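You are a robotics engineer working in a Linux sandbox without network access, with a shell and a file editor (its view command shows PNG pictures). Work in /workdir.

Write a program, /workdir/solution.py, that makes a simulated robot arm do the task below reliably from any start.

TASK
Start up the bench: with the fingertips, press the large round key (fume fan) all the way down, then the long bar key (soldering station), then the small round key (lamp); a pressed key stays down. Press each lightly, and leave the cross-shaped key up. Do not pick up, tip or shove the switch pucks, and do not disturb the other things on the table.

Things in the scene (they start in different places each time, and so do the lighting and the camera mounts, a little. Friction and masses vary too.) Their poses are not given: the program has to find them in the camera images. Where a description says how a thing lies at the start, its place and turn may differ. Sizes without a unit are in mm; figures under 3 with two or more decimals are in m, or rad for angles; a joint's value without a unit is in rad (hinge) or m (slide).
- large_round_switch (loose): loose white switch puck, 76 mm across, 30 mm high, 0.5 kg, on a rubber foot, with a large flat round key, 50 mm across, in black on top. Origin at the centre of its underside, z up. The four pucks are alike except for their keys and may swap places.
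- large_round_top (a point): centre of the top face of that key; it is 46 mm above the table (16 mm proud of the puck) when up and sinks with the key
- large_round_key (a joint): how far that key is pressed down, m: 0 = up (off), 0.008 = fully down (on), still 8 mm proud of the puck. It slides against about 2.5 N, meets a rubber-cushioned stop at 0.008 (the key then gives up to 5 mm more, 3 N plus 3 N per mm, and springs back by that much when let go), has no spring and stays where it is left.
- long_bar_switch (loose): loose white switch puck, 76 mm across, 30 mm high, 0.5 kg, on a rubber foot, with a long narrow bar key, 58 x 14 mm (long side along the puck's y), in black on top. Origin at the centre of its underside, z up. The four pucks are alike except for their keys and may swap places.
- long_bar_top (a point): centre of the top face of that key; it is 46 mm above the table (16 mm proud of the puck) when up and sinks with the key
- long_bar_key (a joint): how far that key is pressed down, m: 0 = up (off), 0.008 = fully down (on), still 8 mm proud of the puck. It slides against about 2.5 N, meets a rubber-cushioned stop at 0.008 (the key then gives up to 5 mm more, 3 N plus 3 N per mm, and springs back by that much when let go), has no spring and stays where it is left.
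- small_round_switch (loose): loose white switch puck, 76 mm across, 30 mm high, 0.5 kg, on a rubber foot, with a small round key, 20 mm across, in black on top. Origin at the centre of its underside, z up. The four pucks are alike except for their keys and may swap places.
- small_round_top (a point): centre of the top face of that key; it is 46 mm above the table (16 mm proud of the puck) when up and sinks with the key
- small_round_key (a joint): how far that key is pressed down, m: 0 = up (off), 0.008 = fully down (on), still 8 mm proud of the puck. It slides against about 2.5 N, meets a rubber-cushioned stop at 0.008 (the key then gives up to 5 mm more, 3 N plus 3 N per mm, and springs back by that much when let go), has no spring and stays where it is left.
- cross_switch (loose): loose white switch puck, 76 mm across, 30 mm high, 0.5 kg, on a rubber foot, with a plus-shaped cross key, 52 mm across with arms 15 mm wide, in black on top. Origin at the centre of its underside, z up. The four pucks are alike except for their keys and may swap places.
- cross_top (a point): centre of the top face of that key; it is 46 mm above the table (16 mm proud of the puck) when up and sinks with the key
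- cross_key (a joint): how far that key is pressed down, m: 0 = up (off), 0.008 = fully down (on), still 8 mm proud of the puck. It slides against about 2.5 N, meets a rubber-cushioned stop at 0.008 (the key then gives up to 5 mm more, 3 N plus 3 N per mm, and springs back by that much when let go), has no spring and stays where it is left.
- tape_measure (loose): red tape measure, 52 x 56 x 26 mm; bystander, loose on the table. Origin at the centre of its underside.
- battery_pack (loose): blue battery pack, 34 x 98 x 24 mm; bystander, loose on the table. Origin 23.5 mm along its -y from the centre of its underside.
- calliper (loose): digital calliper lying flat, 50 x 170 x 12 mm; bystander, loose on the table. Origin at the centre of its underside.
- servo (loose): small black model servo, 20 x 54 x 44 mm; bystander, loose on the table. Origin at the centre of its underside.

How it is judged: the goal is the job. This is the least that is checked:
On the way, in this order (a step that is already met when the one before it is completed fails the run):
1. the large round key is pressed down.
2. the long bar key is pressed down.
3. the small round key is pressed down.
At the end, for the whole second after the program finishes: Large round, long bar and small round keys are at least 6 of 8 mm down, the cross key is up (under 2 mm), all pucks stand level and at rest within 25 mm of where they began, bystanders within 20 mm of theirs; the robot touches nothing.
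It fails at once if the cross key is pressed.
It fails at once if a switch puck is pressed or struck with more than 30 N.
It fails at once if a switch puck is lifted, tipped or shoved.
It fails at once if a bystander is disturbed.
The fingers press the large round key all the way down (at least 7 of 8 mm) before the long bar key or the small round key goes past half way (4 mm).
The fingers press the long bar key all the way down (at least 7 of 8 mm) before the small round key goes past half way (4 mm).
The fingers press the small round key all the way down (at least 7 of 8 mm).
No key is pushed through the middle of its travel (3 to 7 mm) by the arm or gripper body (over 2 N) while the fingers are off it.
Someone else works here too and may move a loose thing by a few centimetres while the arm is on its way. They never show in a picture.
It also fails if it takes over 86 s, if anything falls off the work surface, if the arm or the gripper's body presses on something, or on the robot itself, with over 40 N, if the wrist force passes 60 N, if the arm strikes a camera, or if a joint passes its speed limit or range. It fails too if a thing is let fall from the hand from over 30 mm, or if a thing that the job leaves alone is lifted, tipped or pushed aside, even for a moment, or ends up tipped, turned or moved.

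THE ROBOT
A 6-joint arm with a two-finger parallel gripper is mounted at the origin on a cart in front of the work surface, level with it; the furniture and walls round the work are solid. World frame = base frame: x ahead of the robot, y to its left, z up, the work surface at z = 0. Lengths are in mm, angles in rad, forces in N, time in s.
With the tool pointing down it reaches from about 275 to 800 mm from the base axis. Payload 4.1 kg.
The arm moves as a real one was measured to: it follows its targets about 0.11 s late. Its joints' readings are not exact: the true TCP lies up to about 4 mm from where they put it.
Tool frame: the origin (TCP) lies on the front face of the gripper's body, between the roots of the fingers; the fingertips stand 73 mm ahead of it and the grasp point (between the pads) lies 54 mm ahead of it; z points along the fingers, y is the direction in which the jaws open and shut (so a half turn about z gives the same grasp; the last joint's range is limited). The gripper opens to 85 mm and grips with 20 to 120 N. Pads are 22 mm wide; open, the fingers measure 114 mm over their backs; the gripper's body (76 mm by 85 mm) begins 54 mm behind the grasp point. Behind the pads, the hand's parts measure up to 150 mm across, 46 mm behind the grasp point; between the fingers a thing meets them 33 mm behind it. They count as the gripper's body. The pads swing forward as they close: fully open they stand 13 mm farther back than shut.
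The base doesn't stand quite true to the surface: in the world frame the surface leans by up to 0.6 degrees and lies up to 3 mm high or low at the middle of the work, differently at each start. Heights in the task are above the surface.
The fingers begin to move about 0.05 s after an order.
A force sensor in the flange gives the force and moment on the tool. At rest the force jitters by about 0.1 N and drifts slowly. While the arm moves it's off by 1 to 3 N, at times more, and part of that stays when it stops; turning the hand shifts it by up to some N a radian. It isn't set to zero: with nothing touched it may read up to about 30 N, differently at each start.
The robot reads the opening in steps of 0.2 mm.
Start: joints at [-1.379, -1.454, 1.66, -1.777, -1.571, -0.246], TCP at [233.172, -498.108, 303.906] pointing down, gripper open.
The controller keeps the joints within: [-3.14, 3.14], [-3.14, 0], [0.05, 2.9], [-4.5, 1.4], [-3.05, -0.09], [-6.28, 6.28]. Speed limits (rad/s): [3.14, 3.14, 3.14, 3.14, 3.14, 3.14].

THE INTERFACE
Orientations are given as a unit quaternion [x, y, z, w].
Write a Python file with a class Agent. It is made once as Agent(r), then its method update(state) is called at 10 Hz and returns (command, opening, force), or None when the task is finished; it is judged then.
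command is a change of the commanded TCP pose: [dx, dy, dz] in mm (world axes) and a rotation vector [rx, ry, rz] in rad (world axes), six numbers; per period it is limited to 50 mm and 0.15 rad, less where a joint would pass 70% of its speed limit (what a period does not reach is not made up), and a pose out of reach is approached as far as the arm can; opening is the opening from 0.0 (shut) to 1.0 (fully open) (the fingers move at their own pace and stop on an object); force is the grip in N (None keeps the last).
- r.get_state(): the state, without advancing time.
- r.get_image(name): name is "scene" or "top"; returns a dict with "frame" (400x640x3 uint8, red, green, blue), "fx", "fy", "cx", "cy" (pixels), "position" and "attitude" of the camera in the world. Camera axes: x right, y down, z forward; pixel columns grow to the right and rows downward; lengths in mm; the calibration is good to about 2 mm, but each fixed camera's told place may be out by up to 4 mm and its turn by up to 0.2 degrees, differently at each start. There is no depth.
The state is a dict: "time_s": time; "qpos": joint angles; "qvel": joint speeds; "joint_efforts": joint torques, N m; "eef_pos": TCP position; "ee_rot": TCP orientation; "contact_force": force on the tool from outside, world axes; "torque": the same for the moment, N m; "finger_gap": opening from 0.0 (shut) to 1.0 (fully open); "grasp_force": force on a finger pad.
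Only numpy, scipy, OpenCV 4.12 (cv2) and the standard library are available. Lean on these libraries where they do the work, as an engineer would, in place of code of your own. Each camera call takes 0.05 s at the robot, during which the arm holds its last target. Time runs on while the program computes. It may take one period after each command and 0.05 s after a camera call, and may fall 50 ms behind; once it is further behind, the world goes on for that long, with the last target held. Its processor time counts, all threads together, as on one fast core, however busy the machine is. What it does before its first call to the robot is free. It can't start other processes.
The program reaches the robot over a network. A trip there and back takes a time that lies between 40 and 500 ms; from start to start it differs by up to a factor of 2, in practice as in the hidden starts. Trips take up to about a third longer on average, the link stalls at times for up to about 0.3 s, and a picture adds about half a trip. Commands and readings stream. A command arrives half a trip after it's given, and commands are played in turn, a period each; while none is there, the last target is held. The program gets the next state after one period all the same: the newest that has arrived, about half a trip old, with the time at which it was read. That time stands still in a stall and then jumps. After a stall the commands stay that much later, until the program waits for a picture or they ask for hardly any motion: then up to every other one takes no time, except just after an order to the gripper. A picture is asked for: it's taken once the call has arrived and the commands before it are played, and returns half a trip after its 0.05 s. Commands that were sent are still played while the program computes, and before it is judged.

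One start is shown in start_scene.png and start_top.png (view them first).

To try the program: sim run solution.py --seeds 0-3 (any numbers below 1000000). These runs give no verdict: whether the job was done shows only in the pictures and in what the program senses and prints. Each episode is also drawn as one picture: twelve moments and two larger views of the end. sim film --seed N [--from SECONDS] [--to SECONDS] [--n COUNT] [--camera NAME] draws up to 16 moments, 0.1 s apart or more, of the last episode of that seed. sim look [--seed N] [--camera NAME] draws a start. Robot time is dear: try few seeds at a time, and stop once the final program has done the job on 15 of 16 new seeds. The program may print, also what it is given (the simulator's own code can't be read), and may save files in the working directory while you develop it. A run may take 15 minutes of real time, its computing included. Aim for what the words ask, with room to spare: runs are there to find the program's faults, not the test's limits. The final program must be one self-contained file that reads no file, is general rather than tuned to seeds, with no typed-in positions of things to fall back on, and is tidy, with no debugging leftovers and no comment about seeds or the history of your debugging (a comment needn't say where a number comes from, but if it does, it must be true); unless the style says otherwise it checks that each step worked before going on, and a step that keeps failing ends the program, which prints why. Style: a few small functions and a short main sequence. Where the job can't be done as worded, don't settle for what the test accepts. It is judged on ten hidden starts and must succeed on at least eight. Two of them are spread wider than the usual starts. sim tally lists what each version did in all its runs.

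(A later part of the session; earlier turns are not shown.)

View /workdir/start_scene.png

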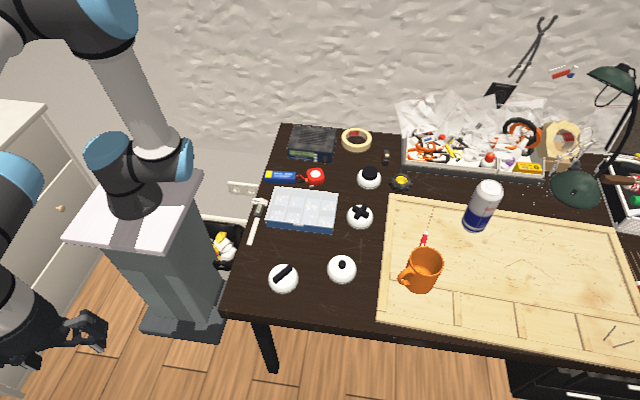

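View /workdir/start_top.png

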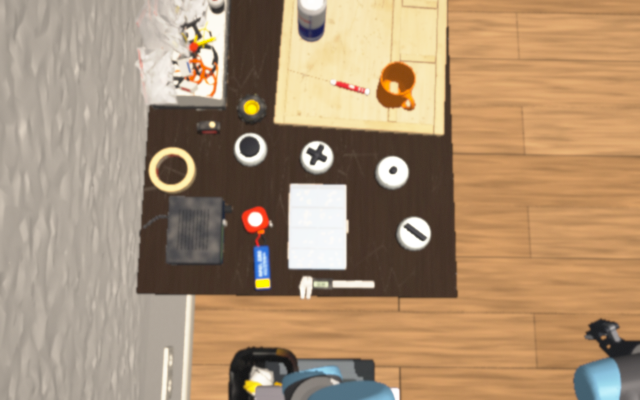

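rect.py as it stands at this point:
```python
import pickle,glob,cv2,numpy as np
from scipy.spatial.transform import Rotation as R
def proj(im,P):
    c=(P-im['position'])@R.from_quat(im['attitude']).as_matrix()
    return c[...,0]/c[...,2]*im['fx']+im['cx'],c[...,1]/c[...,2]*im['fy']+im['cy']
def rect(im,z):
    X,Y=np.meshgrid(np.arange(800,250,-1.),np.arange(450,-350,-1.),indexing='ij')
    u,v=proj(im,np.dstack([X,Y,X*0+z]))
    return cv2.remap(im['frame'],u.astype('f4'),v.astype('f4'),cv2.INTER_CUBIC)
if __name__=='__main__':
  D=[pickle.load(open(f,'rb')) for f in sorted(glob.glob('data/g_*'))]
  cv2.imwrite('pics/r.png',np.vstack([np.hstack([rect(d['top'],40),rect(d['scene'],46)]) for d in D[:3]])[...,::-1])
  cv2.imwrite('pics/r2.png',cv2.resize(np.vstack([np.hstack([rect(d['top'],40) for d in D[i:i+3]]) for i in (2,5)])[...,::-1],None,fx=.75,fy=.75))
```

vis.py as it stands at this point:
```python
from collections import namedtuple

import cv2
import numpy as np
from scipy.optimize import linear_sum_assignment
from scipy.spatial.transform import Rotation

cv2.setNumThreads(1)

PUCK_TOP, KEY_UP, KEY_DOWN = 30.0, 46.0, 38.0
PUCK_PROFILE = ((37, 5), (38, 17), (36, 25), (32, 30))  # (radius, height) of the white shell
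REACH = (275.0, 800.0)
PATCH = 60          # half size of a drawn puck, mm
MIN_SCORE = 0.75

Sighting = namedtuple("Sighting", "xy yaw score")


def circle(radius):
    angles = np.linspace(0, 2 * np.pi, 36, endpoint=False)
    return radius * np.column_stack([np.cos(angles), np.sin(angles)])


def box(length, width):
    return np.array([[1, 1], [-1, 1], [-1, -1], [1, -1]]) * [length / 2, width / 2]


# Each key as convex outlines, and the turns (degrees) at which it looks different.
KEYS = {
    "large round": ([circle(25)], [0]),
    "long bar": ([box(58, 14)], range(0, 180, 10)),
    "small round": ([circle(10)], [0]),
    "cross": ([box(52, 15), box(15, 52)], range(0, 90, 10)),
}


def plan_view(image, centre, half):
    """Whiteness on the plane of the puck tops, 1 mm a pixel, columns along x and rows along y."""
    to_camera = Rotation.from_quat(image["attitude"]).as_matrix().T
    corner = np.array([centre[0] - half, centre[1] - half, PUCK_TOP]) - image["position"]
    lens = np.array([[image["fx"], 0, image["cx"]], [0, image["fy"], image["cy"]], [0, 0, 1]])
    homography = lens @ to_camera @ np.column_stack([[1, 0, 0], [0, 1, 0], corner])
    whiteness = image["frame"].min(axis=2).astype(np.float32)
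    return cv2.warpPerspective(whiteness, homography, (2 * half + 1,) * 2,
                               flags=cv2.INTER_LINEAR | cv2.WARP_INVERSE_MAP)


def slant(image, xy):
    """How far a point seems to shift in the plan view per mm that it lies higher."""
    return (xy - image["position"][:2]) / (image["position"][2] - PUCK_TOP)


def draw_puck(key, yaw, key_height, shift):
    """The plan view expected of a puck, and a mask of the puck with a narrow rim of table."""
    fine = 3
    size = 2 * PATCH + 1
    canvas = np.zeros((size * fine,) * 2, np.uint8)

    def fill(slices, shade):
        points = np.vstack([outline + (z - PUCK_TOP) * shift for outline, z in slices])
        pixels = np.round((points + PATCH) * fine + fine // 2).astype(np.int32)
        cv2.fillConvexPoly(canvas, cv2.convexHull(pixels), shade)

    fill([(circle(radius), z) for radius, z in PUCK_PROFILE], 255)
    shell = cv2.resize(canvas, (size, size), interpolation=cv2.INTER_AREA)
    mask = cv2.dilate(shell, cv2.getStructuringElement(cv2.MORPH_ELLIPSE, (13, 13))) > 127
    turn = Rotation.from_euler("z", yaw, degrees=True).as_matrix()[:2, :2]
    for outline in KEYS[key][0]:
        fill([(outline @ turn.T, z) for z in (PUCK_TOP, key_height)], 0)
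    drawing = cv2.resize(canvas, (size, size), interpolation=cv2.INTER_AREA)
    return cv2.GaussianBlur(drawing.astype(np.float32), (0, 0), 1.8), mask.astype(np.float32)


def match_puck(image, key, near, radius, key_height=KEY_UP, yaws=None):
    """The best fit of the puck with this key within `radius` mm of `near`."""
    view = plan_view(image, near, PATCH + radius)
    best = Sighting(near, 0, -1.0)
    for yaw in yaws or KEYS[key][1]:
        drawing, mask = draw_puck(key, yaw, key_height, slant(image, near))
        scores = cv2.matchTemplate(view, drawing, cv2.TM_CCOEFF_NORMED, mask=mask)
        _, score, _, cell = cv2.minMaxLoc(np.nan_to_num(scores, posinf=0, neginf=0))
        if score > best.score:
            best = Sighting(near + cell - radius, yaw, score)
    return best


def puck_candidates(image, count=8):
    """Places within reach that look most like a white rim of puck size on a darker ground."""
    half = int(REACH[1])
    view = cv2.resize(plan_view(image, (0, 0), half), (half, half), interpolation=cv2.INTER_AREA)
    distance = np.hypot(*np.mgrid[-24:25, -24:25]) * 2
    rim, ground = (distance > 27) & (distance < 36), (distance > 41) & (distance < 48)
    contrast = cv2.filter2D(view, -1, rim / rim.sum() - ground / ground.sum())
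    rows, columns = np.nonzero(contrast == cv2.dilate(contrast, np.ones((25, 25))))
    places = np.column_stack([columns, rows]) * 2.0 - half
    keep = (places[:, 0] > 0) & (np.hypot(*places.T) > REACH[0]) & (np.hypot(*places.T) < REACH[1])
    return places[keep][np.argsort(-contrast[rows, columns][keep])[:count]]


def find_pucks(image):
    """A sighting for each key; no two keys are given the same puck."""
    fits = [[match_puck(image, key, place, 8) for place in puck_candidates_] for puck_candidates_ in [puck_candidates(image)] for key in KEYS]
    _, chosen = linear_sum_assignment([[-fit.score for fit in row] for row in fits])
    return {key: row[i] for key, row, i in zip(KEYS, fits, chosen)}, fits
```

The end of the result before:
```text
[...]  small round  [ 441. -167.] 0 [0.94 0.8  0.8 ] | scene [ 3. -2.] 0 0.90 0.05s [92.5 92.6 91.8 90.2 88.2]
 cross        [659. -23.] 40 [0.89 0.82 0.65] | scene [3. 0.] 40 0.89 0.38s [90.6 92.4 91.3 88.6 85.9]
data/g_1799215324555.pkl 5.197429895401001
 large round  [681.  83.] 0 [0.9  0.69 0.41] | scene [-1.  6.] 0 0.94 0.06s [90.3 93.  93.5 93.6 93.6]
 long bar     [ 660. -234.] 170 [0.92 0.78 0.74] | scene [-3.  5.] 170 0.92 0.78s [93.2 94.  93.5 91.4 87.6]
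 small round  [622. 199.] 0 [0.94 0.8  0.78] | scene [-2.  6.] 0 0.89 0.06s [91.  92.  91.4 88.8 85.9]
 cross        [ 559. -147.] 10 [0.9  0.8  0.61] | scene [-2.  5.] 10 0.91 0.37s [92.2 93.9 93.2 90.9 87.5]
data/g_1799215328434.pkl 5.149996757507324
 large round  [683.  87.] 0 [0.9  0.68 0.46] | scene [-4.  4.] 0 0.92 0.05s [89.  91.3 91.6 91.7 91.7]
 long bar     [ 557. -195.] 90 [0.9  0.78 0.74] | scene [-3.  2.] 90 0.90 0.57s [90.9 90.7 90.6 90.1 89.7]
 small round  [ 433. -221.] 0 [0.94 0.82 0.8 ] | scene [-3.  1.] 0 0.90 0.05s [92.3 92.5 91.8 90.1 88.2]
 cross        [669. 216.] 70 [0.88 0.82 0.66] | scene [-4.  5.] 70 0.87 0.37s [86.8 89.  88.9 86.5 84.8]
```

```bash
cd /workdir; cat > t2.py <<'E'
import vis
from vis import *
import pickle,glob,time,cProfile
D=[pickle.load(open(f,'rb')) for f in sorted(glob.glob('data/g_*'))]
cProfile.run("find_pucks(D[0]['top'])",'/tmp/p');import pstats;pstats.Stats('/tmp/p').sort_stats('tottime').print_stats(6)
rows=[]
for d in D[:1]+D[3:4]+D[6:7]:
    p,_=find_pucks(d['top'])
    a=[];b=[]
    for cam in('top','scene'):
      for k,s in p.items():
        c=match_puck(d[cam],k,s.xy,15)
        a.append(plan_view(d[cam],c.xy,60)); b.append(draw_puck(k,c.yaw,46,slant(d[cam],c.xy))[0])
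    rows+=[np.hstack(a),np.hstack(b)]
cv2.imwrite('pics/z.png',cv2.resize(np.vstack(rows),None,fx=1.8,fy=1.8))
E
python3 t2.py
```

View /workdir/pics/z.png

```text
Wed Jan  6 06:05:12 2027    /tmp/p

         46117 function calls (46109 primitive calls) in 4.548 seconds

   Ordered by: internal time
   List reduced from 129 to 6 due to restriction <6>

   ncalls  tottime  percall  cumtime  percall filename:lineno(function)
      232    3.819    0.016    3.819    0.016 {matchTemplate}
       35    0.258    0.007    0.258    0.007 {method 'reduce' of 'numpy.ufunc' objects}
        1    0.083    0.083    0.083    0.083 {filter2D}
       33    0.069    0.002    0.069    0.002 {warpPerspective}
      465    0.052    0.000    0.052    0.000 {resize}
      233    0.038    0.000    0.038    0.000 {dilate}


[ WARN:0@24.608] global loadsave.cpp:1063 imwrite_ Unsupported depth image for selected encoder is fallbacked to CV_8U.
```

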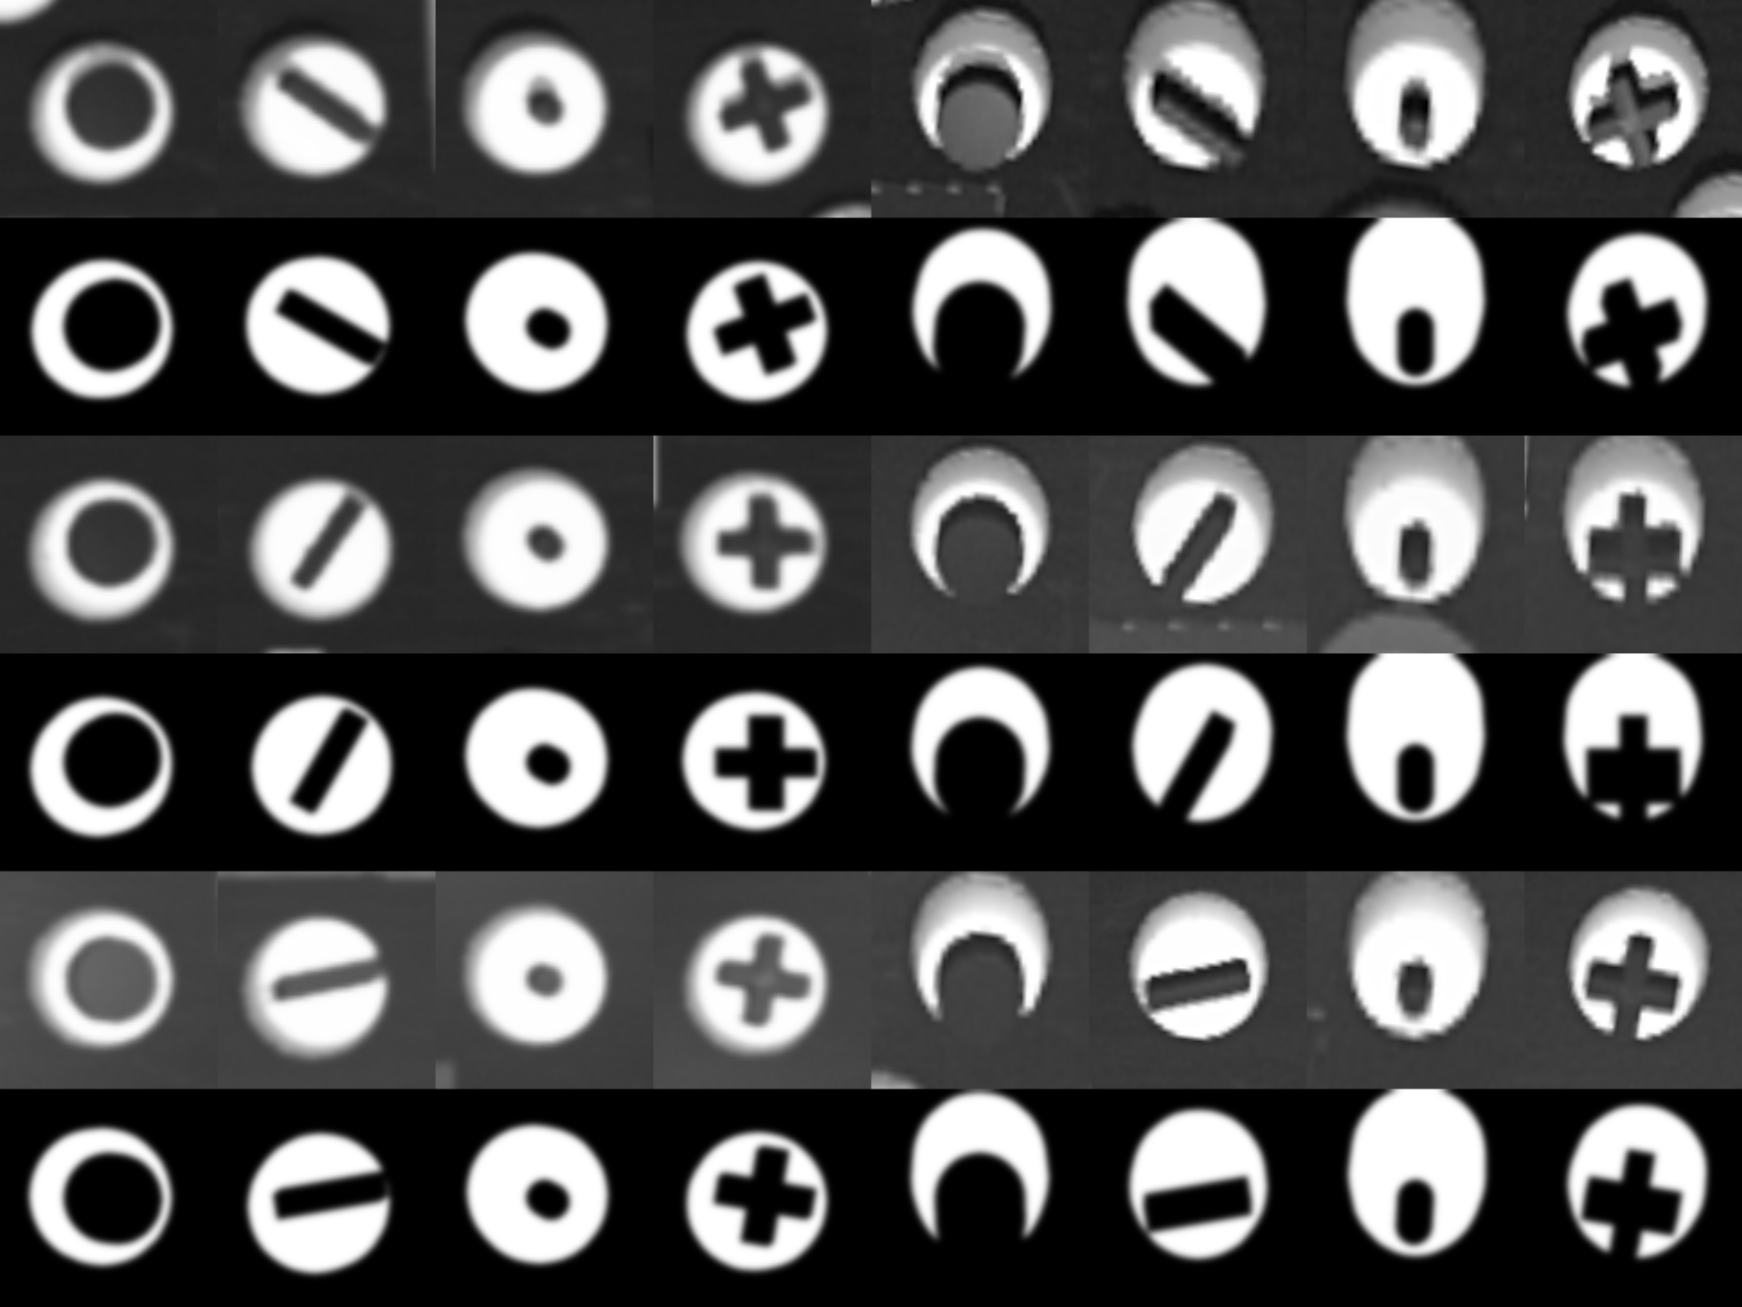

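```bash
cd /workdir; python3 - <<'E'
s=open('vis.py').read()
a=s.index('def plan_view')
s=s[:a]+'''def plan_view(image, centre, cells):
    """Whiteness on the plane of the puck tops round `centre`; columns run along x, rows along y."""
    to_camera = Rotation.from_quat(image["attitude"]).as_matrix().T
    corner = np.append(np.subtract(centre, cells * CELL), PUCK_TOP) - image["position"]
    lens = np.array([[image["fx"], 0, image["cx"]], [0, image["fy"], image["cy"]], [0, 0, 1]])
    homography = lens @ to_camera @ np.column_stack([[CELL, 0, 0], [0, CELL, 0], corner])
    view = cv2.warpPerspective(image["frame"], homography, (2 * cells + 1,) * 2,
                               flags=cv2.INTER_LINEAR | cv2.WARP_INVERSE_MAP)
    return view.min(axis=2).astype(np.float32)


def slant(image, xy):
    """How far a point seems to shift in the plan view per mm that it lies higher."""
    return (xy - image["position"][:2]) / (image["position"][2] - PUCK_TOP)


def draw_puck(key, yaw, key_height, shift):
    """The plan view expected of a puck, and a mask of the puck with a narrow rim of table."""
    fine, size = 5, 2 * PATCH + 1
    canvas = np.zeros((size * fine,) * 2, np.uint8)

    def fill(slices, shade):
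        points = np.vstack([outline + (z - PUCK_TOP) * shift for outline, z in slices])
        pixels = np.round((points / CELL + PATCH) * fine + fine // 2).astype(np.int32)
        cv2.fillConvexPoly(canvas, cv2.convexHull(pixels), shade)
        return cv2.resize(canvas, (size, size), interpolation=cv2.INTER_AREA).astype(np.float32)

    shell = [(circle(radius), z) for radius, z in PUCK_PROFILE]
    mask = cv2.dilate(fill(shell, SIDE), cv2.getStructuringElement(cv2.MORPH_ELLIPSE, (7, 7))) > SIDE / 2
    drawing = fill(shell[-1:], 255)
    turn = Rotation.from_euler("z", yaw, degrees=True).as_matrix()[:2, :2]
    for outline in KEYS[key][0]:
        drawing = fill([(outline @ turn.T, z) for z in (PUCK_TOP, key_height)], 0)
    return cv2.GaussianBlur(drawing, (0, 0), BLUR), mask.astype(np.float32)


def match_puck(image, key, near, radius, key_height=KEY_UP, yaws=None):
    """The best fit of the puck with this key within `radius` mm of `near`."""
    cells = int(radius / CELL)
    view = plan_view(image, near, PATCH + cells)
    best = Sighting(near, 0, -1.0)
    for yaw in yaws or KEYS[key][1]:
        drawing, mask = draw_puck(key, yaw, key_height, slant(image, near))
        scores = cv2.matchTemplate(view, drawing, cv2.TM_CCOEFF_NORMED, mask=mask)
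        scores = cv2.resize(np.nan_to_num(scores, posinf=0, neginf=0), None, fx=3, fy=3,
                            interpolation=cv2.INTER_LANCZOS4)
        _, score, _, peak = cv2.minMaxLoc(scores)
        if score > best.score:
            best = Sighting(near + ((np.array(peak) - 1) / 3 - cells) * CELL, yaw, score)
    return best


def puck_candidates(image, count=8):
    """Places within reach that look most like a white rim of puck size on a darker ground."""
    cells = int(REACH[1] / CELL)
    distance = np.hypot(*np.mgrid[-24:25, -24:25]) * CELL
    rim, ground = (distance > 27) & (distance < 36), (distance > 41) & (distance < 48)
    contrast = cv2.filter2D(plan_view(image, (0, 0), cells), -1, rim / rim.sum() - ground / ground.sum())
    rows, columns = np.nonzero(contrast == cv2.dilate(contrast, np.ones((25, 25))))
    places = (np.column_stack([columns, rows]) - cells) * CELL
    keep = (places[:, 0] > 0) & (np.hypot(*places.T) > REACH[0]) & (np.hypot(*places.T) < REACH[1])
    return places[keep][np.argsort(-contrast[rows, columns][keep])[:count]]


def find_pucks(image):
    """A sighting for each key; no two keys are given the same puck."""
    places = puck_candidates(image)
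    fits = [[match_puck(image, key, place, 12) for place in places] for key in KEYS]
    _, chosen = linear_sum_assignment([[-fit.score for fit in row] for row in fits])
    return {key: row[i] for key, row, i in zip(KEYS, fits, chosen)}, fits
'''
s=s.replace("PATCH = 60          # half size of a drawn puck, mm","CELL=2.0\nPATCH = 35\nSIDE=160\nBLUR=0.8")
open('vis.py','w').write(s)
E
cat > t3.py <<'E'
import vis
from vis import *
import pickle,glob
from scipy.optimize import minimize
D=[pickle.load(open(f,'rb')) for f in sorted(glob.glob('data/g_*'))]
S=[]
for d in D:
    p,_=find_pucks(d['top'])
    for k,s in p.items():
        S.append((d['top'],k,s)); S.append((d['scene'],k,match_puck(d['scene'],k,s.xy,16)))
def f(x):
    vis.PUCK_PROFILE=((x[0],x[1]),(38,x[2]),(x[3],30)); vis.SIDE=int(x[4]*10); e=x[5]; vis.BLUR=abs(x[6])/5
    vis.KEYS.update({"large round": ([circle(25-e)], [0]),"long bar": ([box(58-2*e, 14-2*e)],0),"small round": ([circle(10-e)], [0]),"cross": ([box(52-2*e, 15-2*e), box(15-2*e, 52-2*e)],0)})
    return -np.mean([match_puck(im,k,s.xy,6,46,[s.yaw]).score for im,k,s in S])
x0=np.array([37,5,20,34,16,1,4.])
r=minimize(f,x0,method='Nelder-Mead',options=dict(maxfev=200,initial_simplex=np.vstack([x0,x0+np.diag([2,3,4,2,3,.7,1.5])])));print(f(x0),r.fun,r.x)
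E
python3 t3.py
```

```text
-0.9608652628958225 -0.9731269543990493 [35.30522508  6.89983028 15.44365672 34.49855102 15.37101949  1.56310189
  5.38462805]
```

```bash
cd /workdir; cat > solution.py <<'E'
"""Start up the bench: press the large round, long bar and small round keys, in that order.

The pucks are found by matching drawings of them to the camera pictures. Each key is pressed with
the shut fingertips, by feel, until its rubber stop pushes back. Lengths are in mm, forces in N.
"""
from collections import namedtuple

import cv2
import numpy as np
from scipy.optimize import linear_sum_assignment
from scipy.spatial.transform import Rotation

cv2.setNumThreads(1)

ORDER = ("large round", "long bar", "small round")
ATTEMPTS = 4

# The pucks
PUCK_TOP, KEY_UP, KEY_DOWN = 30.0, 46.0, 38.0
PUCK_PROFILE = ((35, 7), (38, 15), (34.5, 30))  # (radius, height) of the white shell

# Vision
CELL = 2.0          # mm per pixel of a plan view
PATCH = 35          # half size of a drawn puck, pixels
BLEED = 1.5         # the white shell bleeds this far over a key's edge in the pictures
SIDE_SHADE = 155    # a puck's side is darker than its top (255)
MIN_SCORE = 0.8     # least correlation between a drawing and a picture
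SEARCH = 70.0       # how far from its last place a puck is sought
MOVED = 4.0         # a puck seen this far from its last place has been moved

# Motion
REACH = (275.0, 800.0)
FINGERS = 73.0      # from the TCP to the shut fingertips
GRIP = 30.0
HAND = Rotation.from_euler("xz", [180, -90], degrees=True)  # pointing down, jaws along x
TRAVEL_HEIGHT = 220.0
HOVER_HEIGHT = KEY_UP + 14
LOWEST = KEY_DOWN - 12
MAX_STEP, MAX_TURN = 35.0, 0.08  # per period
CREEP = 0.5         # per period, while pressing
LEAD = 1.5          # the most the target runs ahead of the last reading, while pressing
STOP_FORCE = 6.0    # a key slides at 2.5 N; only its stop pushes back this hard

Sighting = namedtuple("Sighting", "xy yaw score")


class Failure(Exception):
    """A step cannot be done."""


def circle(radius):
    angles = np.linspace(0, 2 * np.pi, 36, endpoint=False)
    return radius * np.column_stack([np.cos(angles), np.sin(angles)])


def bar(length, width):
    return np.array([[1, 1], [-1, 1], [-1, -1], [1, -1]]) * [length / 2 - BLEED, width / 2 - BLEED]


# Each key as convex outlines, and the turns (degrees) at which it looks different.
KEYS = {
    "large round": ([circle(25 - BLEED)], [0]),
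    "long bar": ([bar(58, 14)], range(0, 180, 10)),
    "small round": ([circle(10 - BLEED)], [0]),
    "cross": ([bar(52, 15), bar(15, 52)], range(0, 90, 10)),
}


def plan_view(image, centre, cells):
    """Whiteness on the plane of the puck tops round `centre`; columns run along x, rows along y."""
    to_camera = Rotation.from_quat(image["attitude"]).as_matrix().T
    corner = np.append(np.subtract(centre, cells * CELL), PUCK_TOP) - image["position"]
    lens = np.array([[image["fx"], 0, image["cx"]], [0, image["fy"], image["cy"]], [0, 0, 1]])
    homography = lens @ to_camera @ np.column_stack([[CELL, 0, 0], [0, CELL, 0], corner])
    view = cv2.warpPerspective(image["frame"], homography, (2 * cells + 1,) * 2,
                               flags=cv2.INTER_LINEAR | cv2.WARP_INVERSE_MAP)
    return view.min(axis=2).astype(np.float32)


def slant(image, xy):
    """How far a point seems to shift in the plan view per mm that it lies higher."""
    return (xy - image["position"][:2]) / (image["position"][2] - PUCK_TOP)


def draw_puck(key, yaw, key_height, shift):
    """The plan view expected of a puck, and a mask of the puck with a narrow rim of table."""
    fine, size = 5, 2 * PATCH + 1
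    canvas = np.zeros((size * fine,) * 2, np.uint8)

    def fill(slices, shade):
        points = np.vstack([outline + (z - PUCK_TOP) * shift for outline, z in slices])
        pixels = np.round((points / CELL + PATCH) * fine + fine // 2).astype(np.int32)
        cv2.fillConvexPoly(canvas, cv2.convexHull(pixels), shade)

    def shrunk():
        return cv2.resize(canvas, (size, size), interpolation=cv2.INTER_AREA).astype(np.float32)

    shell = [(circle(radius), z) for radius, z in PUCK_PROFILE]
    fill(shell, SIDE_SHADE)
    mask = cv2.dilate(shrunk(), cv2.getStructuringElement(cv2.MORPH_ELLIPSE, (7, 7))) > SIDE_SHADE / 2
    fill(shell[-1:], 255)
    turn = Rotation.from_euler("z", yaw, degrees=True).as_matrix()[:2, :2]
    for outline in KEYS[key][0]:
        fill([(outline @ turn.T, z) for z in (PUCK_TOP, key_height)], 0)
    return cv2.GaussianBlur(shrunk(), (0, 0), 1.0), mask


def match_puck(image, key, near, radius, yaws=None, key_height=KEY_UP, near_half=False):
    """The best fit of the puck with this key within `radius` of `near`.

    With `near_half`, only the half facing the camera counts: a hand above hides the other.
    """
    cells = int(radius / CELL)
    view = plan_view(image, near, PATCH + cells)
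    shift = slant(image, near)
    rows, columns = np.mgrid[-PATCH:PATCH + 1, -PATCH:PATCH + 1]
    visible = columns * shift[0] + rows * shift[1] <= 0 if near_half else True
    best = Sighting(near, 0, -1.0)
    for yaw in yaws or KEYS[key][1]:
        drawing, mask = draw_puck(key, yaw, key_height, shift)
        scores = cv2.matchTemplate(view, drawing, cv2.TM_CCOEFF_NORMED, mask=np.float32(mask & visible))
        scores = cv2.resize(np.nan_to_num(scores, posinf=0, neginf=0), None, fx=3, fy=3,
                            interpolation=cv2.INTER_LANCZOS4)
        _, score, _, peak = cv2.minMaxLoc(scores)
        if score > best.score:
            best = Sighting(near + ((np.array(peak) - 1) / 3 - cells) * CELL, yaw, score)
    return best


def puck_candidates(image, count=7):
    """Places within reach that look most like a white rim of puck size on a darker ground."""
    cells = int(REACH[1] / CELL)
    distance = np.hypot(*np.mgrid[-24:25, -24:25]) * CELL
    rim, ground = (distance > 27) & (distance < 36), (distance > 41) & (distance < 48)
    contrast = cv2.filter2D(plan_view(image, (0, 0), cells), -1, rim / rim.sum() - ground / ground.sum())
    rows, columns = np.nonzero(contrast == cv2.dilate(contrast, np.ones((25, 25))))
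    places = (np.column_stack([columns, rows]) - cells) * CELL
    reach = np.hypot(*places.T)
    keep = (places[:, 0] > 0) & (reach > REACH[0]) & (reach < REACH[1])
    return places[keep][np.argsort(-contrast[rows, columns][keep])[:count]]


def find_pucks(image):
    """A sighting for each key; no two keys are given the same puck."""
    places = puck_candidates(image)
    fits = [[match_puck(image, key, place, 12) for place in places] for key in KEYS]
    _, chosen = linear_sum_assignment([[-fit.score for fit in row] for row in fits])
    return {key: row[i] for key, row, i in zip(KEYS, fits, chosen)}


def scene_bias(top, scene, from_top, from_scene):
    """What to add to a place seen by the scene camera to get the best estimate of both cameras."""
    estimates = []
    for key in KEYS:
        # Unknowns: x, y and the table's height. The weights are 1 / expected error.
        rows = np.vstack([np.column_stack([np.eye(2), slant(top, from_top[key].xy)]) / 3.0,
                          np.column_stack([np.eye(2), slant(scene, from_scene[key].xy)]) / 3.0,
                          [0, 0, 1 / 2.0]])
        seen = np.concatenate([from_top[key].xy / 3.0, from_scene[key].xy / 3.0, [0]])
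        estimates.append(np.linalg.lstsq(rows, seen, rcond=None)[0][:2] - from_scene[key].xy)
    return np.median(estimates, axis=0)


class Agent:
    """The steps are generators: each value they yield is the command for one period."""

    def __init__(self, r):
        self.robot = r
        self.state = None
        self.target = None  # where the fingertips have been told to be
        self.pucks = {}     # each puck's last sighting by the scene camera
        self.bias = None
        self.script = self.run()

    def update(self, state):
        self.state = state
        return next(self.script, None)

    @property
    def tip(self):
        return self.state["eef_pos"] - np.array([0, 0, FINGERS])

    def step(self, shift=(0, 0, 0), turn=(0, 0, 0)):
        self.target = self.target + shift
        return np.concatenate([shift, turn]), 0.0, GRIP

    def glide(self, goal, turn=np.zeros(3)):
        """Move the fingertips along a straight line, easing in and out."""
        way = goal - self.target
        periods = max(np.linalg.norm(way) / MAX_STEP, np.linalg.norm(turn) / MAX_TURN) * np.pi / 2
        for share in np.diff(-np.cos(np.linspace(0, np.pi, int(periods) + 4))) / 2:
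            yield self.step(way * share, turn * share)

    def settle(self):
        """Wait until the arm is at rest on its target."""
        for _ in range(40):
            if np.linalg.norm(self.tip - self.target) < 1.0 and np.abs(self.state["qvel"]).max() < 0.02:
                return
            yield self.step()
        raise Failure(f"the fingertips are at {self.tip.round()}, not at {self.target.round()}")

    def rise(self):
        yield from self.glide(np.append(self.target[:2], TRAVEL_HEIGHT))

    def survey(self):
        """Find all four pucks in both cameras."""
        for _ in range(ATTEMPTS):
            top, scene = self.robot.get_image("top"), self.robot.get_image("scene")
            from_top = find_pucks(top)
            self.pucks = {key: match_puck(scene, key, seen.xy, 20, [seen.yaw]) for key, seen in from_top.items()}
            unclear = [key for key in KEYS if min(from_top[key].score, self.pucks[key].score) < MIN_SCORE]
            yield self.step()
            if not unclear:
                self.bias = scene_bias(top, scene, from_top, self.pucks)
                return
        raise Failure(f"cannot make out these keys: {unclear}")

    def hover(self, key):
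        """Bring the fingertips just above the key; True if the puck is still there."""
        puck = self.pucks[key]
        turn = (HAND * Rotation.from_quat(self.state["ee_rot"]).inv()).as_rotvec()
        yield from self.glide(np.append(puck.xy + self.bias, TRAVEL_HEIGHT), turn)
        yield from self.glide(np.append(puck.xy + self.bias, HOVER_HEIGHT))
        yield from self.settle()
        seen = match_puck(self.robot.get_image("scene"), key, puck.xy, 16, [puck.yaw], near_half=True)
        return seen.score > MIN_SCORE and np.linalg.norm(seen.xy - puck.xy) < MOVED

    def push(self):
        """Creep down until something pushes back like a key's stop; True if something did."""
        readings = []
        for _ in range(4):
            yield self.step()
            readings.append(self.state["contact_force"][2])
        zero, sag = np.median(readings), self.target[2] - self.tip[2]
        for _ in range(250):
            if self.state["contact_force"][2] - zero > STOP_FORCE:
                return True
            if self.tip[2] < LOWEST:
                break
            room = self.target[2] - (self.tip[2] + sag - LEAD)
            yield self.step((0, 0, -np.clip(room, 0, CREEP)))
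        return False

    def look_again(self, key):
        """From travel height, find the puck anew."""
        yield from self.settle()
        image = self.robot.get_image("scene")
        seen = match_puck(image, key, self.pucks[key].xy, SEARCH)
        if seen.score > MIN_SCORE:
            self.pucks[key] = seen

    def press(self, key):
        for _ in range(ATTEMPTS):
            in_place = yield from self.hover(key)
            felt_stop = in_place and (yield from self.push())
            yield from self.rise()
            yield from self.look_again(key)
            if felt_stop:
                print(f"pressed the {key} key")
                return
        raise Failure(f"could not press the {key} key")

    def run(self):
        self.target = self.tip
        try:
            yield from self.survey()
            for key in ORDER:
                yield from self.press(key)
        except Failure as failure:
            print(f"giving up: {failure}")
E
cat > wrap.txt <<'E'


import pickle, time
_mp = match_puck
def match_puck(image, key, near, radius, *a, **k):
    s = _mp(image, key, near, radius, *a, **k)
    if radius >= 14: print('   match', key, radius, 'half' if k.get('near_half') else '', s.xy.round(1), (s.xy-near).round(1), s.yaw, round(s.score,3))
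    return s
class _R:
    def __init__(s, r, a): s.r=r; s.a=a; s.ims=[]
    def get_image(s, n):
        im=s.r.get_image(n); s.ims.append((s.a.state['time_s'], n, im, s.a.target.copy(), dict(s.a.pucks))); return im
_A = Agent
class Agent(_A):
    def __init__(s, r):
        super().__init__(r); s.robot=_R(r,s); s.log=[]
    def push(s, *a):
        t=s.state['time_s']; z=s.state['contact_force'][2]
        v = yield from super().push(*a)
        print('   push t %.1f-%.1f z %.1f f %.1f'%(t,s.state['time_s'],s.tip[2],s.state['contact_force'][2]-z), v)
        return v
    def update(s, st):
        c=super().update(st)
        s.log.append([st['time_s'],*s.tip,*s.target,*st['contact_force'],*st['torque'],st['finger_gap']])
        if c is None:
            n='data/r_%d.pkl'%(time.time()*1000); print('  ',n,'bias',s.bias)
            pickle.dump((np.array(s.log),s.robot.ims),open(n,'wb'))
        return c
E
cat solution.py wrap.txt > dev.py; sim run dev.py --seeds 0-1; python3 -c "import matplotlib"
```

```text
seed 0: ran (71.57 s, 1.74 s of it while the program computed)
  peaks (forces smoothed over 0.04 s; joint_speed as a share of its limit): {'wrist_N': 8.97, 'joint_speed': 0.27}
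  printed:
       match large round 20  [ 634. -154.] [-4.7  2.7] 0 0.97
       match long bar 20  [ 521.3 -100.7] [-4.7  3.3] 120 0.966
       match small round 20  [644.7 251.3] [-5.3  8. ] 0 0.979
       match cross 20  [661.3 116.7] [-4.7  6.7] 0 0.959
       match large round 16 half [ 634.  -155.3] [ 0.  -1.3] 0 0.949
       push t 7.7-23.8 z 34.8 f 5.9 True
       match large round 70.0  [ 634.  -153.3] [0.  0.7] 0 0.909
    pressed the large round key
       match long bar 16 half [ 523.3 -103.3] [ 2.  -2.7] 120 0.905
       push t 29.4-45.0 z 35.4 f 6.0 True
       match long bar 70.0  [ 520.7 -100. ] [-0.7  0.7] 120 0.945
    pressed the long bar key
       match small round 16 half [644.7 248.7] [ 0.  -2.7] 0 0.903
       push t 51.7-67.1 z 36.7 f 5.8 True
       match small round 70.0  [644.7 251.3] [0. 0.] 0 0.898
    pressed the small round key
       data/r_1799215933312.pkl bias [ 2.29394188 -2.95361745]
seed 1: ran (73.74 s, 1.72 s of it while the program computed)
  peaks (forces smoothed over 0.04 s; joint_speed as a share of its limit): {'wrist_N': 9.23, 'joint_speed': 0.3}
  printed:
       match large round 20  [ 459.3 -240. ] [ 6.  -6.7] 0 0.965
       match long bar 20  [662.7 -85.3] [ 6. -8.] 80 0.963
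       match small round 20  [ 612. -192.] [ 6.  -7.3] 0 0.986
       match cross 20  [634.7 223.3] [ 4.7 -6.7] 30 0.965
       match large round 16 half [ 459.3 -240. ] [0. 0.] 0 0.97
       push t 6.9-22.6 z 34.6 f 6.5 True
       match large round 70.0  [ 460.  -240.7] [ 0.7 -0.7] 0 0.959
    pressed the large round key
       match long bar 16 half [662.  -85.3] [-0.7  0. ] 80 0.956
       push t 28.8-46.4 z 32.2 f 6.3 True
       match long bar 70.0  [662.7 -86. ] [ 0.  -0.7] 80 0.97
    pressed the long bar key
       match small round 16 half [ 612. -192.] [0. 0.] 0 0.987
       push t 51.8-69.3 z 32.7 f 6.6 True
       match small round 70.0  [ 612.  -192.7] [ 0.  -0.7] 0 0.982
    pressed the small round key
       data/r_1799215937079.pkl bias [-2.85727269  4.03596395]
seed 0 drawn, picture: /workdir/pics/film_10_0.png
seed 1 drawn, picture: /workdir/pics/film_10_1.png
2 run
Traceback (most recent call last):
  File "<string>", line 1, in <module>
    import matplotlib
ModuleNotFoundError: No module named 'matplotlib'
```

View /workdir/pics/film_10_0.png

```bash
cd /workdir; cat > plot.py <<'E'
import pickle,glob,sys,cv2,numpy as np
fs=sorted(glob.glob('data/r_*'))[-int(sys.argv[1]):]
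out=[];crops=[]
for f in fs:
    L,ims=pickle.load(open(f,'rb'))
    c=np.full((420,1800,3),255,np.uint8)
    for g in range(-6,15,2): cv2.line(c,(0,300-g*20),(1800,300-g*20),(220,)*3); cv2.putText(c,'%d/%d'%(g,30+g*2),(0,300-g*20),0,.4,(0,0,0))
    for y,col in ((L[:,7]-L[0,7],(0,160,0)),(L[:,8]-L[0,8],(200,200,0)),(L[:,9]-L[0,9],(0,0,255)),((L[:,3]-30)/2,(255,0,0))):
        cv2.polylines(c,[np.int32(np.c_[L[:,0]*1800/L[-1,0],300-y*20])],False,col)
    out.append(c)
    import solution as S
    row=[]
    for t,n,im,tg,p in ims:
        if p and n=='scene':
            P=np.append(tg[:2],40); from rect import proj; u,v=map(int,proj(im,P))
            row.append(cv2.resize(im['frame'][v-45:v+25,u-30:u+30,::-1],None,fx=3.4,fy=3.4,interpolation=cv2.INTER_CUBIC))
    row=np.hstack(row)[:,:1836]; crops.append(np.pad(row,((0,0),(0,1836-row.shape[1]),(0,0))))
cv2.imwrite('pics/f.png',np.vstack(out[:4]));cv2.imwrite('pics/c.png',np.vstack(crops))
E
python3 plot.py 2; python3 -c "
import pickle,glob,numpy as np
np.set_printoptions(precision=2,suppress=True,linewidth=150,threshold=100000)
L,_=pickle.load(open(sorted(glob.glob('data/r_*'))[0],'rb'));print(L[(L[:,0]>5)&(L[:,0]<10)][:,[0,3,6,7,8,9,13]])"
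```

View /workdir/pics/f.png

View /workdir/pics/c.png

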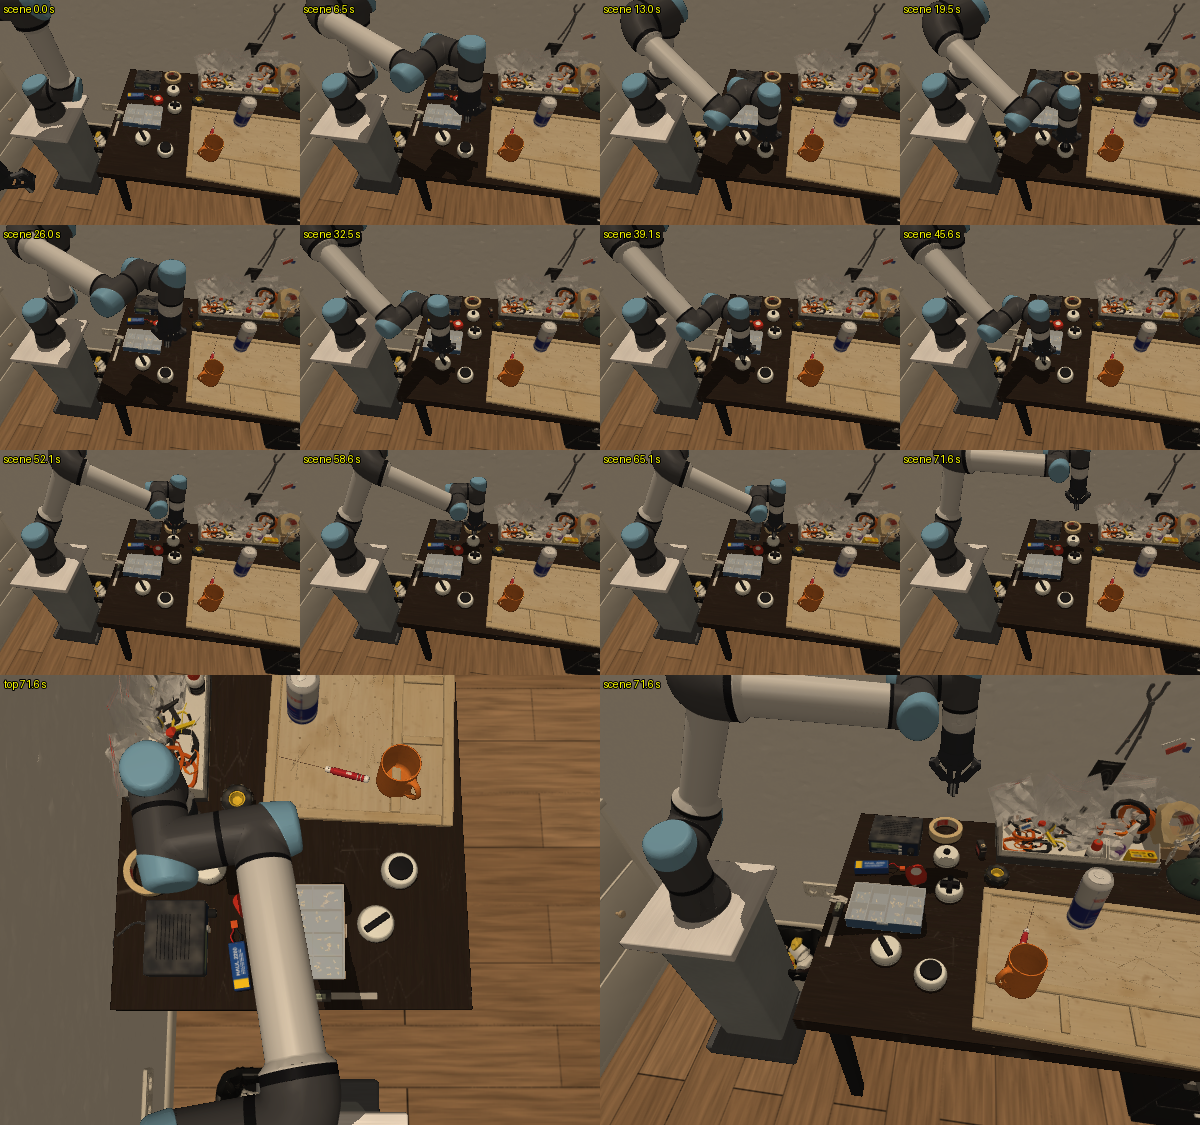

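```text
Traceback (most recent call last):
  File "/workdir/plot.py", line 5, in <module>
    L,ims=pickle.load(open(f,'rb'))
          ~~~~~~~~~~~^^^^^^^^^^^^^^
ModuleNotFoundError: No module named 'program'
Traceback (most recent call last):
  File "<string>", line 4, in <module>
    L,_=pickle.load(open(sorted(glob.glob('data/r_*'))[0],'rb'));print(L[(L[:,0]>5)&(L[:,0]<10)][:,[0,3,6,7,8,9,13]])
        ~~~~~~~~~~~^^^^^^^^^^^^^^^^^^^^^^^^^^^^^^^^^^^^^^^^^^^^^
ModuleNotFoundError: No module named 'program'
```

```text
The path /workdir/pics/f.png does not exist. Please provide a valid path.
```

```text
The path /workdir/pics/c.png does not exist. Please provide a valid path.
```

```bash
cd /workdir; cat > ld.py <<'E'
import sys,pickle,solution
sys.modules['program']=solution
def load(f): return pickle.load(open(f,'rb'))
E
sed -i '1a import ld' plot.py; python3 plot.py 2; python3 -c "
import pickle,glob,ld,numpy as np
np.set_printoptions(precision=2,suppress=True,linewidth=150,threshold=100000)
L,_=pickle.load(open(sorted(glob.glob('data/r_*'))[0],'rb'));print(L[(L[:,0]>5)&(L[:,0]<11)][:,[0,3,6,7,8,9,13]])"
```

View /workdir/pics/f.png

View /workdir/pics/c.png

```text
[[  5.09 226.43 221.37   3.61   6.91 -13.47   0.  ]
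 [  5.2  225.79 220.96   4.7    5.93 -13.48   0.  ]
 [  5.3  225.16 220.62   5.98   6.8  -13.22   0.  ]
 [  5.39 224.57 220.35   4.84   7.27 -13.19   0.  ]
 [  5.45 224.22 220.16   4.39   6.95 -11.58   0.  ]
 [  5.53 223.75 220.04   4.99   6.03 -10.89   0.  ]
 [  5.71 222.66 220.     6.65   5.48 -11.2    0.  ]
 [  5.75 222.44 216.08   5.74   6.23 -11.61   0.  ]
 [  5.85 221.91 204.72   5.88   6.44 -12.54   0.  ]
 [  6.   221.2  187.02   7.07   7.65 -12.03   0.  ]
 [  6.04 221.03 164.72   6.08   6.04 -11.6    0.  ]
 [  6.12 220.74 140.     5.75   6.69 -12.34   0.  ]
 [  6.3  220.23 115.28   5.34   6.46 -11.95   0.  ]
 [  6.42 220.05  92.98   5.23   6.4  -12.25   0.  ]
 [  6.48 219.96  75.28   5.55   6.4  -11.57   0.  ]
 [  6.55 219.09  63.92   5.28   5.98 -11.68   0.  ]
 [  6.72 207.18  60.     6.07   6.12 -10.54   0.  ]
 [  6.82 191.36  60.     6.03   5.97 -11.62   0.  ]
 [  6.92 170.46  60.     4.71   6.58 -10.67   0.  ]
 [  6.97 156.8   60.     5.82   6.86 -10.96   0.  ]
 [  7.08 132.32  60.     6.14   6.55 -10.87   0.  ]
 [  7.19 104.84  60.     6.05   7.05 -12.06   0.  ]
 [  7.31  82.04  60.     6.23   6.14 -12.99   0.  ]
 [  7.42  67.03  60.     5.39   6.64 -13.4    0.  ]
 [  7.52  61.62  60.     6.56   6.83 -12.42   0.  ]
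 [  7.58  60.3   60.     6.77   6.93 -12.2    0.  ]
 [  7.7   60.    60.     6.57   7.01 -11.93   0.  ]
 [  8.66  60.    60.     6.61   7.15 -12.19   0.  ]
 [  8.79  60.    60.     6.77   7.13 -11.99   0.  ]
 [  8.88  60.    60.     6.64   7.1  -12.13   0.  ]
 [  8.98  60.    59.5    6.55   7.03 -11.81   0.  ]
 [  9.07  60.    59.     6.73   7.05 -12.14   0.  ]
 [  9.18  60.    58.5    6.63   7.05 -11.76   0.  ]
 [  9.28  60.    58.5    6.72   7.32 -11.76   0.  ]
 [  9.38  60.    58.5    6.89   7.36 -12.13   0.  ]
 [  9.43  60.    58.5    6.86   6.9  -11.96   0.  ]
 [  9.53  60.    58.5    6.84   7.06 -12.03   0.  ]
 [  9.68  59.97  58.46   6.8    6.93 -11.94   0.  ]
 [  9.78  59.62  58.12   6.52   6.54 -12.05   0.  ]
 [  9.88  59.18  57.68   6.55   6.71 -11.67   0.  ]
 [  9.97  58.71  57.2    6.05   6.07 -11.3    0.  ]
 [ 10.08  58.52  57.01   6.2    6.44 -11.49   0.  ]
 [ 10.19  58.5   57.     6.45   6.47 -11.18   0.  ]
 [ 10.29  58.5   56.99   6.2    6.01 -11.39   0.  ]
 [ 10.38  58.48  56.98   5.96   6.22 -11.28   0.  ]
 [ 10.47  58.34  56.83   6.5    6.65 -11.23   0.  ]
 [ 10.51  58.2   56.69   6.15   6.59 -11.32   0.  ]
 [ 10.61  57.8   56.3    6.11   6.22 -11.47   0.  ]
 [ 10.79  57.12  55.8    5.83   6.23 -11.26   0.  ]
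 [ 10.89  57.01  55.51   5.97   6.36 -10.71   0.  ]
 [ 10.99  57.    55.49   5.84   6.72 -11.28   0.  ]]
```

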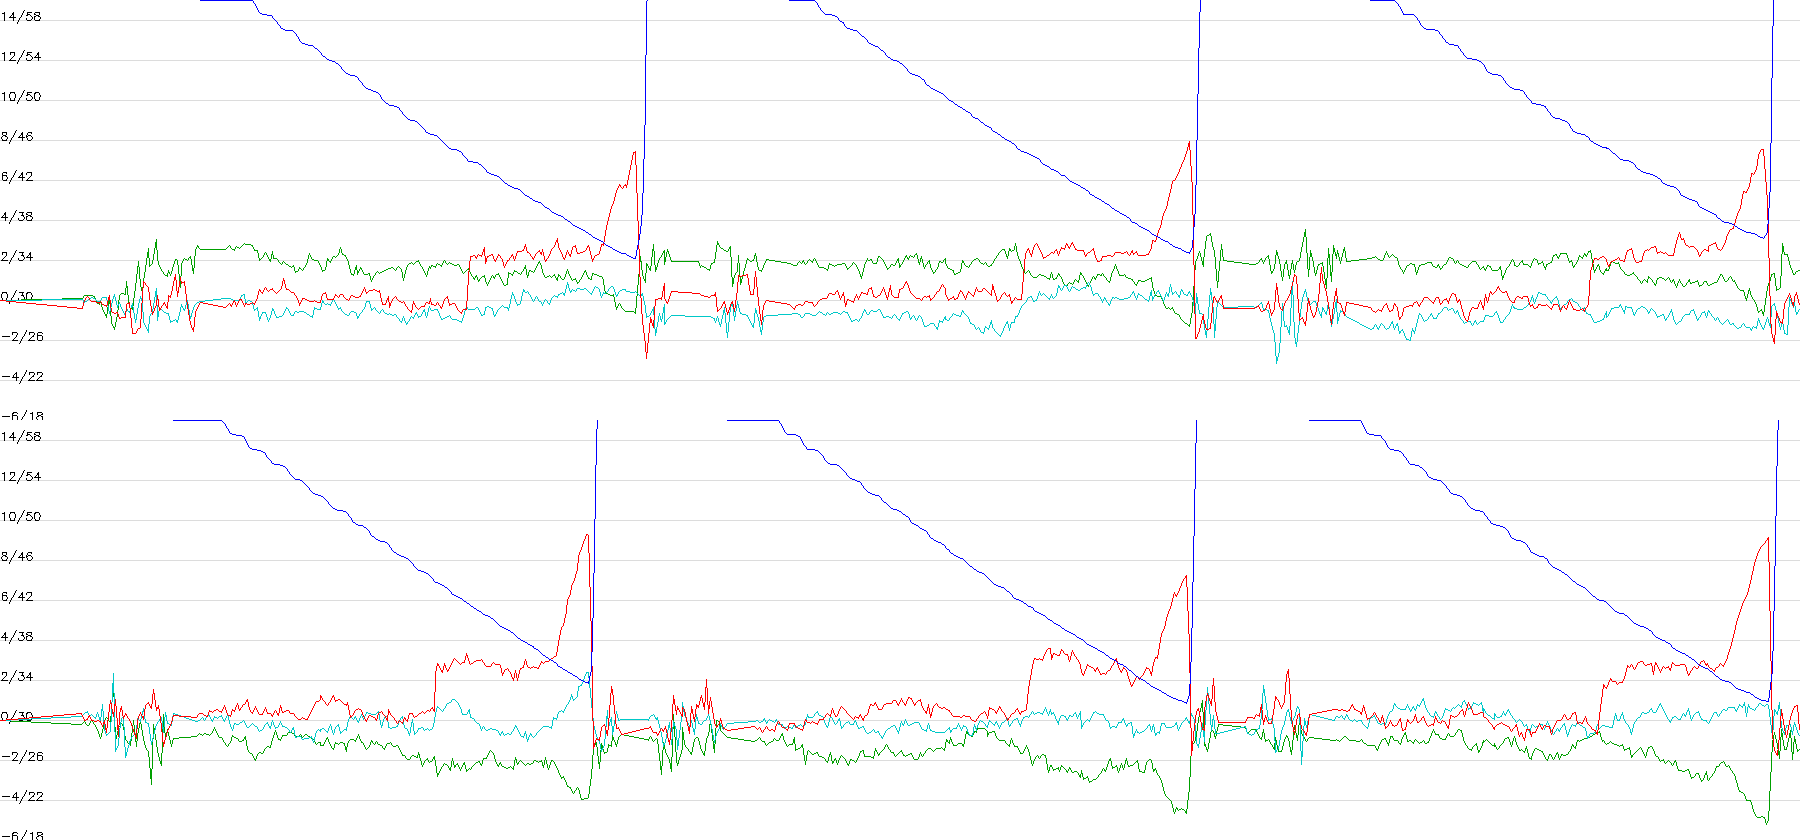

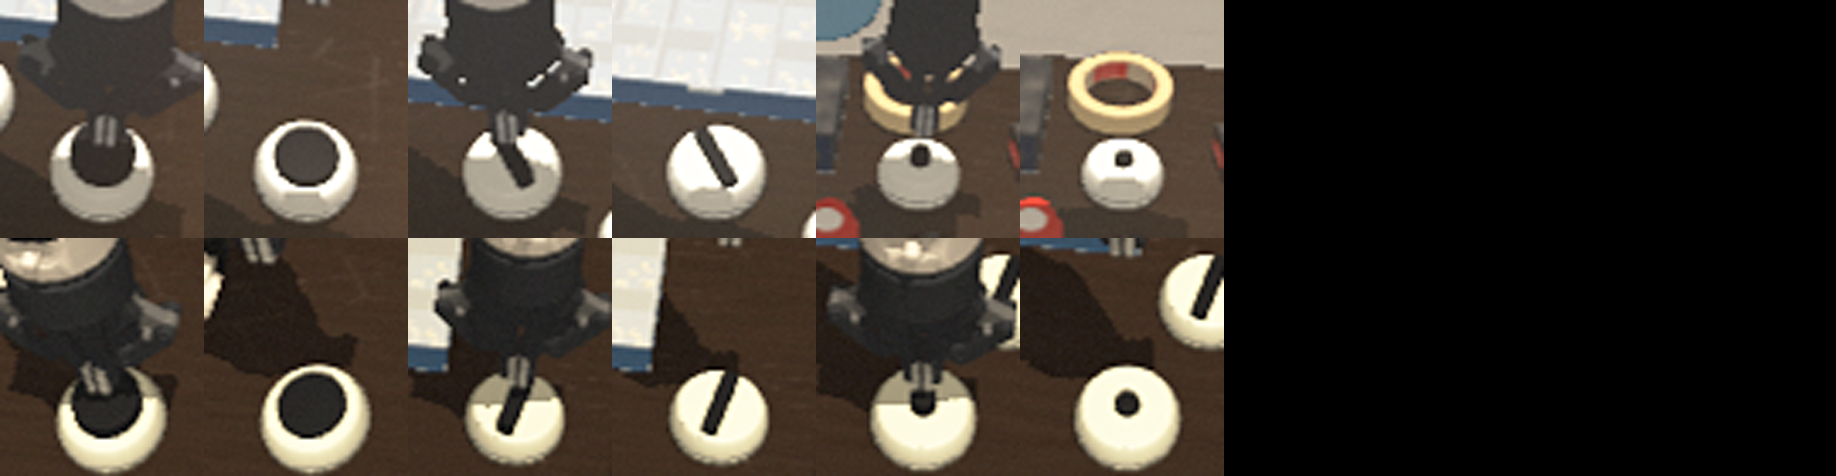

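```bash
cd /workdir; cat > t4.py <<'E'
import ld,glob,sys,numpy as np
from solution import *
np.set_printoptions(precision=1,suppress=True,linewidth=170)
H=(34,38,42,46,50)
for f in sorted(glob.glob('data/r_*'))[-int(sys.argv[1]):]:
    L,ims=ld.load(f); p=ims[-1][4]; print(f)
    for t,n,im,tg,pk in ims[2:]:
        if tg[2]<200: continue
        k=min(pk,key=lambda k:np.linalg.norm(pk[k].xy-tg[:2])); s=pk[k]
        a=np.array([match_puck(ims[1][2],k,ims[2][4][k].xy,8,[ims[2][4][k].yaw],h).score for h in H])*100
        b=np.array([match_puck(im,k,s.xy,8,[s.yaw],h).score for h in H])*100
        print('  %-12s'%k,'before %5.1f after %5.1f'%(a[1]-a[3],b[1]-b[3]),a,b,np.array([match_puck(im,kk,s.xy,8,None,38).score for kk in KEYS])*100)
for f in sorted(glob.glob('data/g_*')):
    d=ld.load(f);p=find_pucks(d['top']);o=[]
    for k,s in p.items():
        a=[match_puck(d['scene'],k,s.xy,20,[s.yaw],h).score for h in (38,46)];o.append(100*(a[0]-a[1]))
    print(np.array(o),np.array([s.score*100 for s in p.values()]))
E
python3 t4.py 2
```

```text
data/r_1799215933312.pkl
  large round  before  -7.8 after   5.1 [84.6 89.4 93.9 97.3 97.8] [94.3 96.  95.2 90.9 87. ] [96.  52.2 45.5 74.5]
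  long bar     before  -1.6 after   0.6 [93.3 95.1 96.3 96.7 96.6] [94.6 95.2 95.1 94.5 93.6] [44.5 95.2 77.8 68.5]
  small round  before  -4.6 after   4.7 [89.9 93.3 96.4 98.  97.2] [93.5 94.5 93.  89.8 86.1] [30.4 80.2 94.5 56.9]
data/r_1799215937079.pkl
  large round  before  -8.0 after   1.5 [84.1 88.2 92.7 96.2 97.9] [95.  97.4 97.7 95.9 92.2] [97.4 54.7 46.8 75.9]
  long bar     before  -1.1 after  -0.3 [93.7 95.2 95.9 96.3 96.5] [95.7 96.8 97.  97.  96.9] [52.4 96.8 80.1 73.6]
  small round  before  -2.7 after   0.4 [94.3 95.9 97.4 98.5 98.8] [97.7 98.6 98.8 98.2 97.1] [46.4 81.8 98.6 69.8]
[-2.9 -3.6 -2.4 -2.3] [93.9 94.7 97.  95.3]
[-5.3 -5.1 -3.1 -5.6] [97.6 98.7 99.2 97.6]
[-7.8 -1.1 -2.5 -9.8] [98.2 97.  98.7 97.8]
[-7.8 -1.6 -4.8 -9.3] [98.4 98.  98.9 97.2]
[-7.2 -6.4 -3.4 -5.2] [98.8 98.9 99.  98.3]
[-4.1 -5.4 -1.7 -7.8] [98.5 98.5 98.9 98.2]
[-7.  -4.7 -4.1 -6.3] [98.8 98.9 99.2 98.8]
[-6.  -1.1 -1.7 -8.9] [98.3 97.6 99.  97.7]
```

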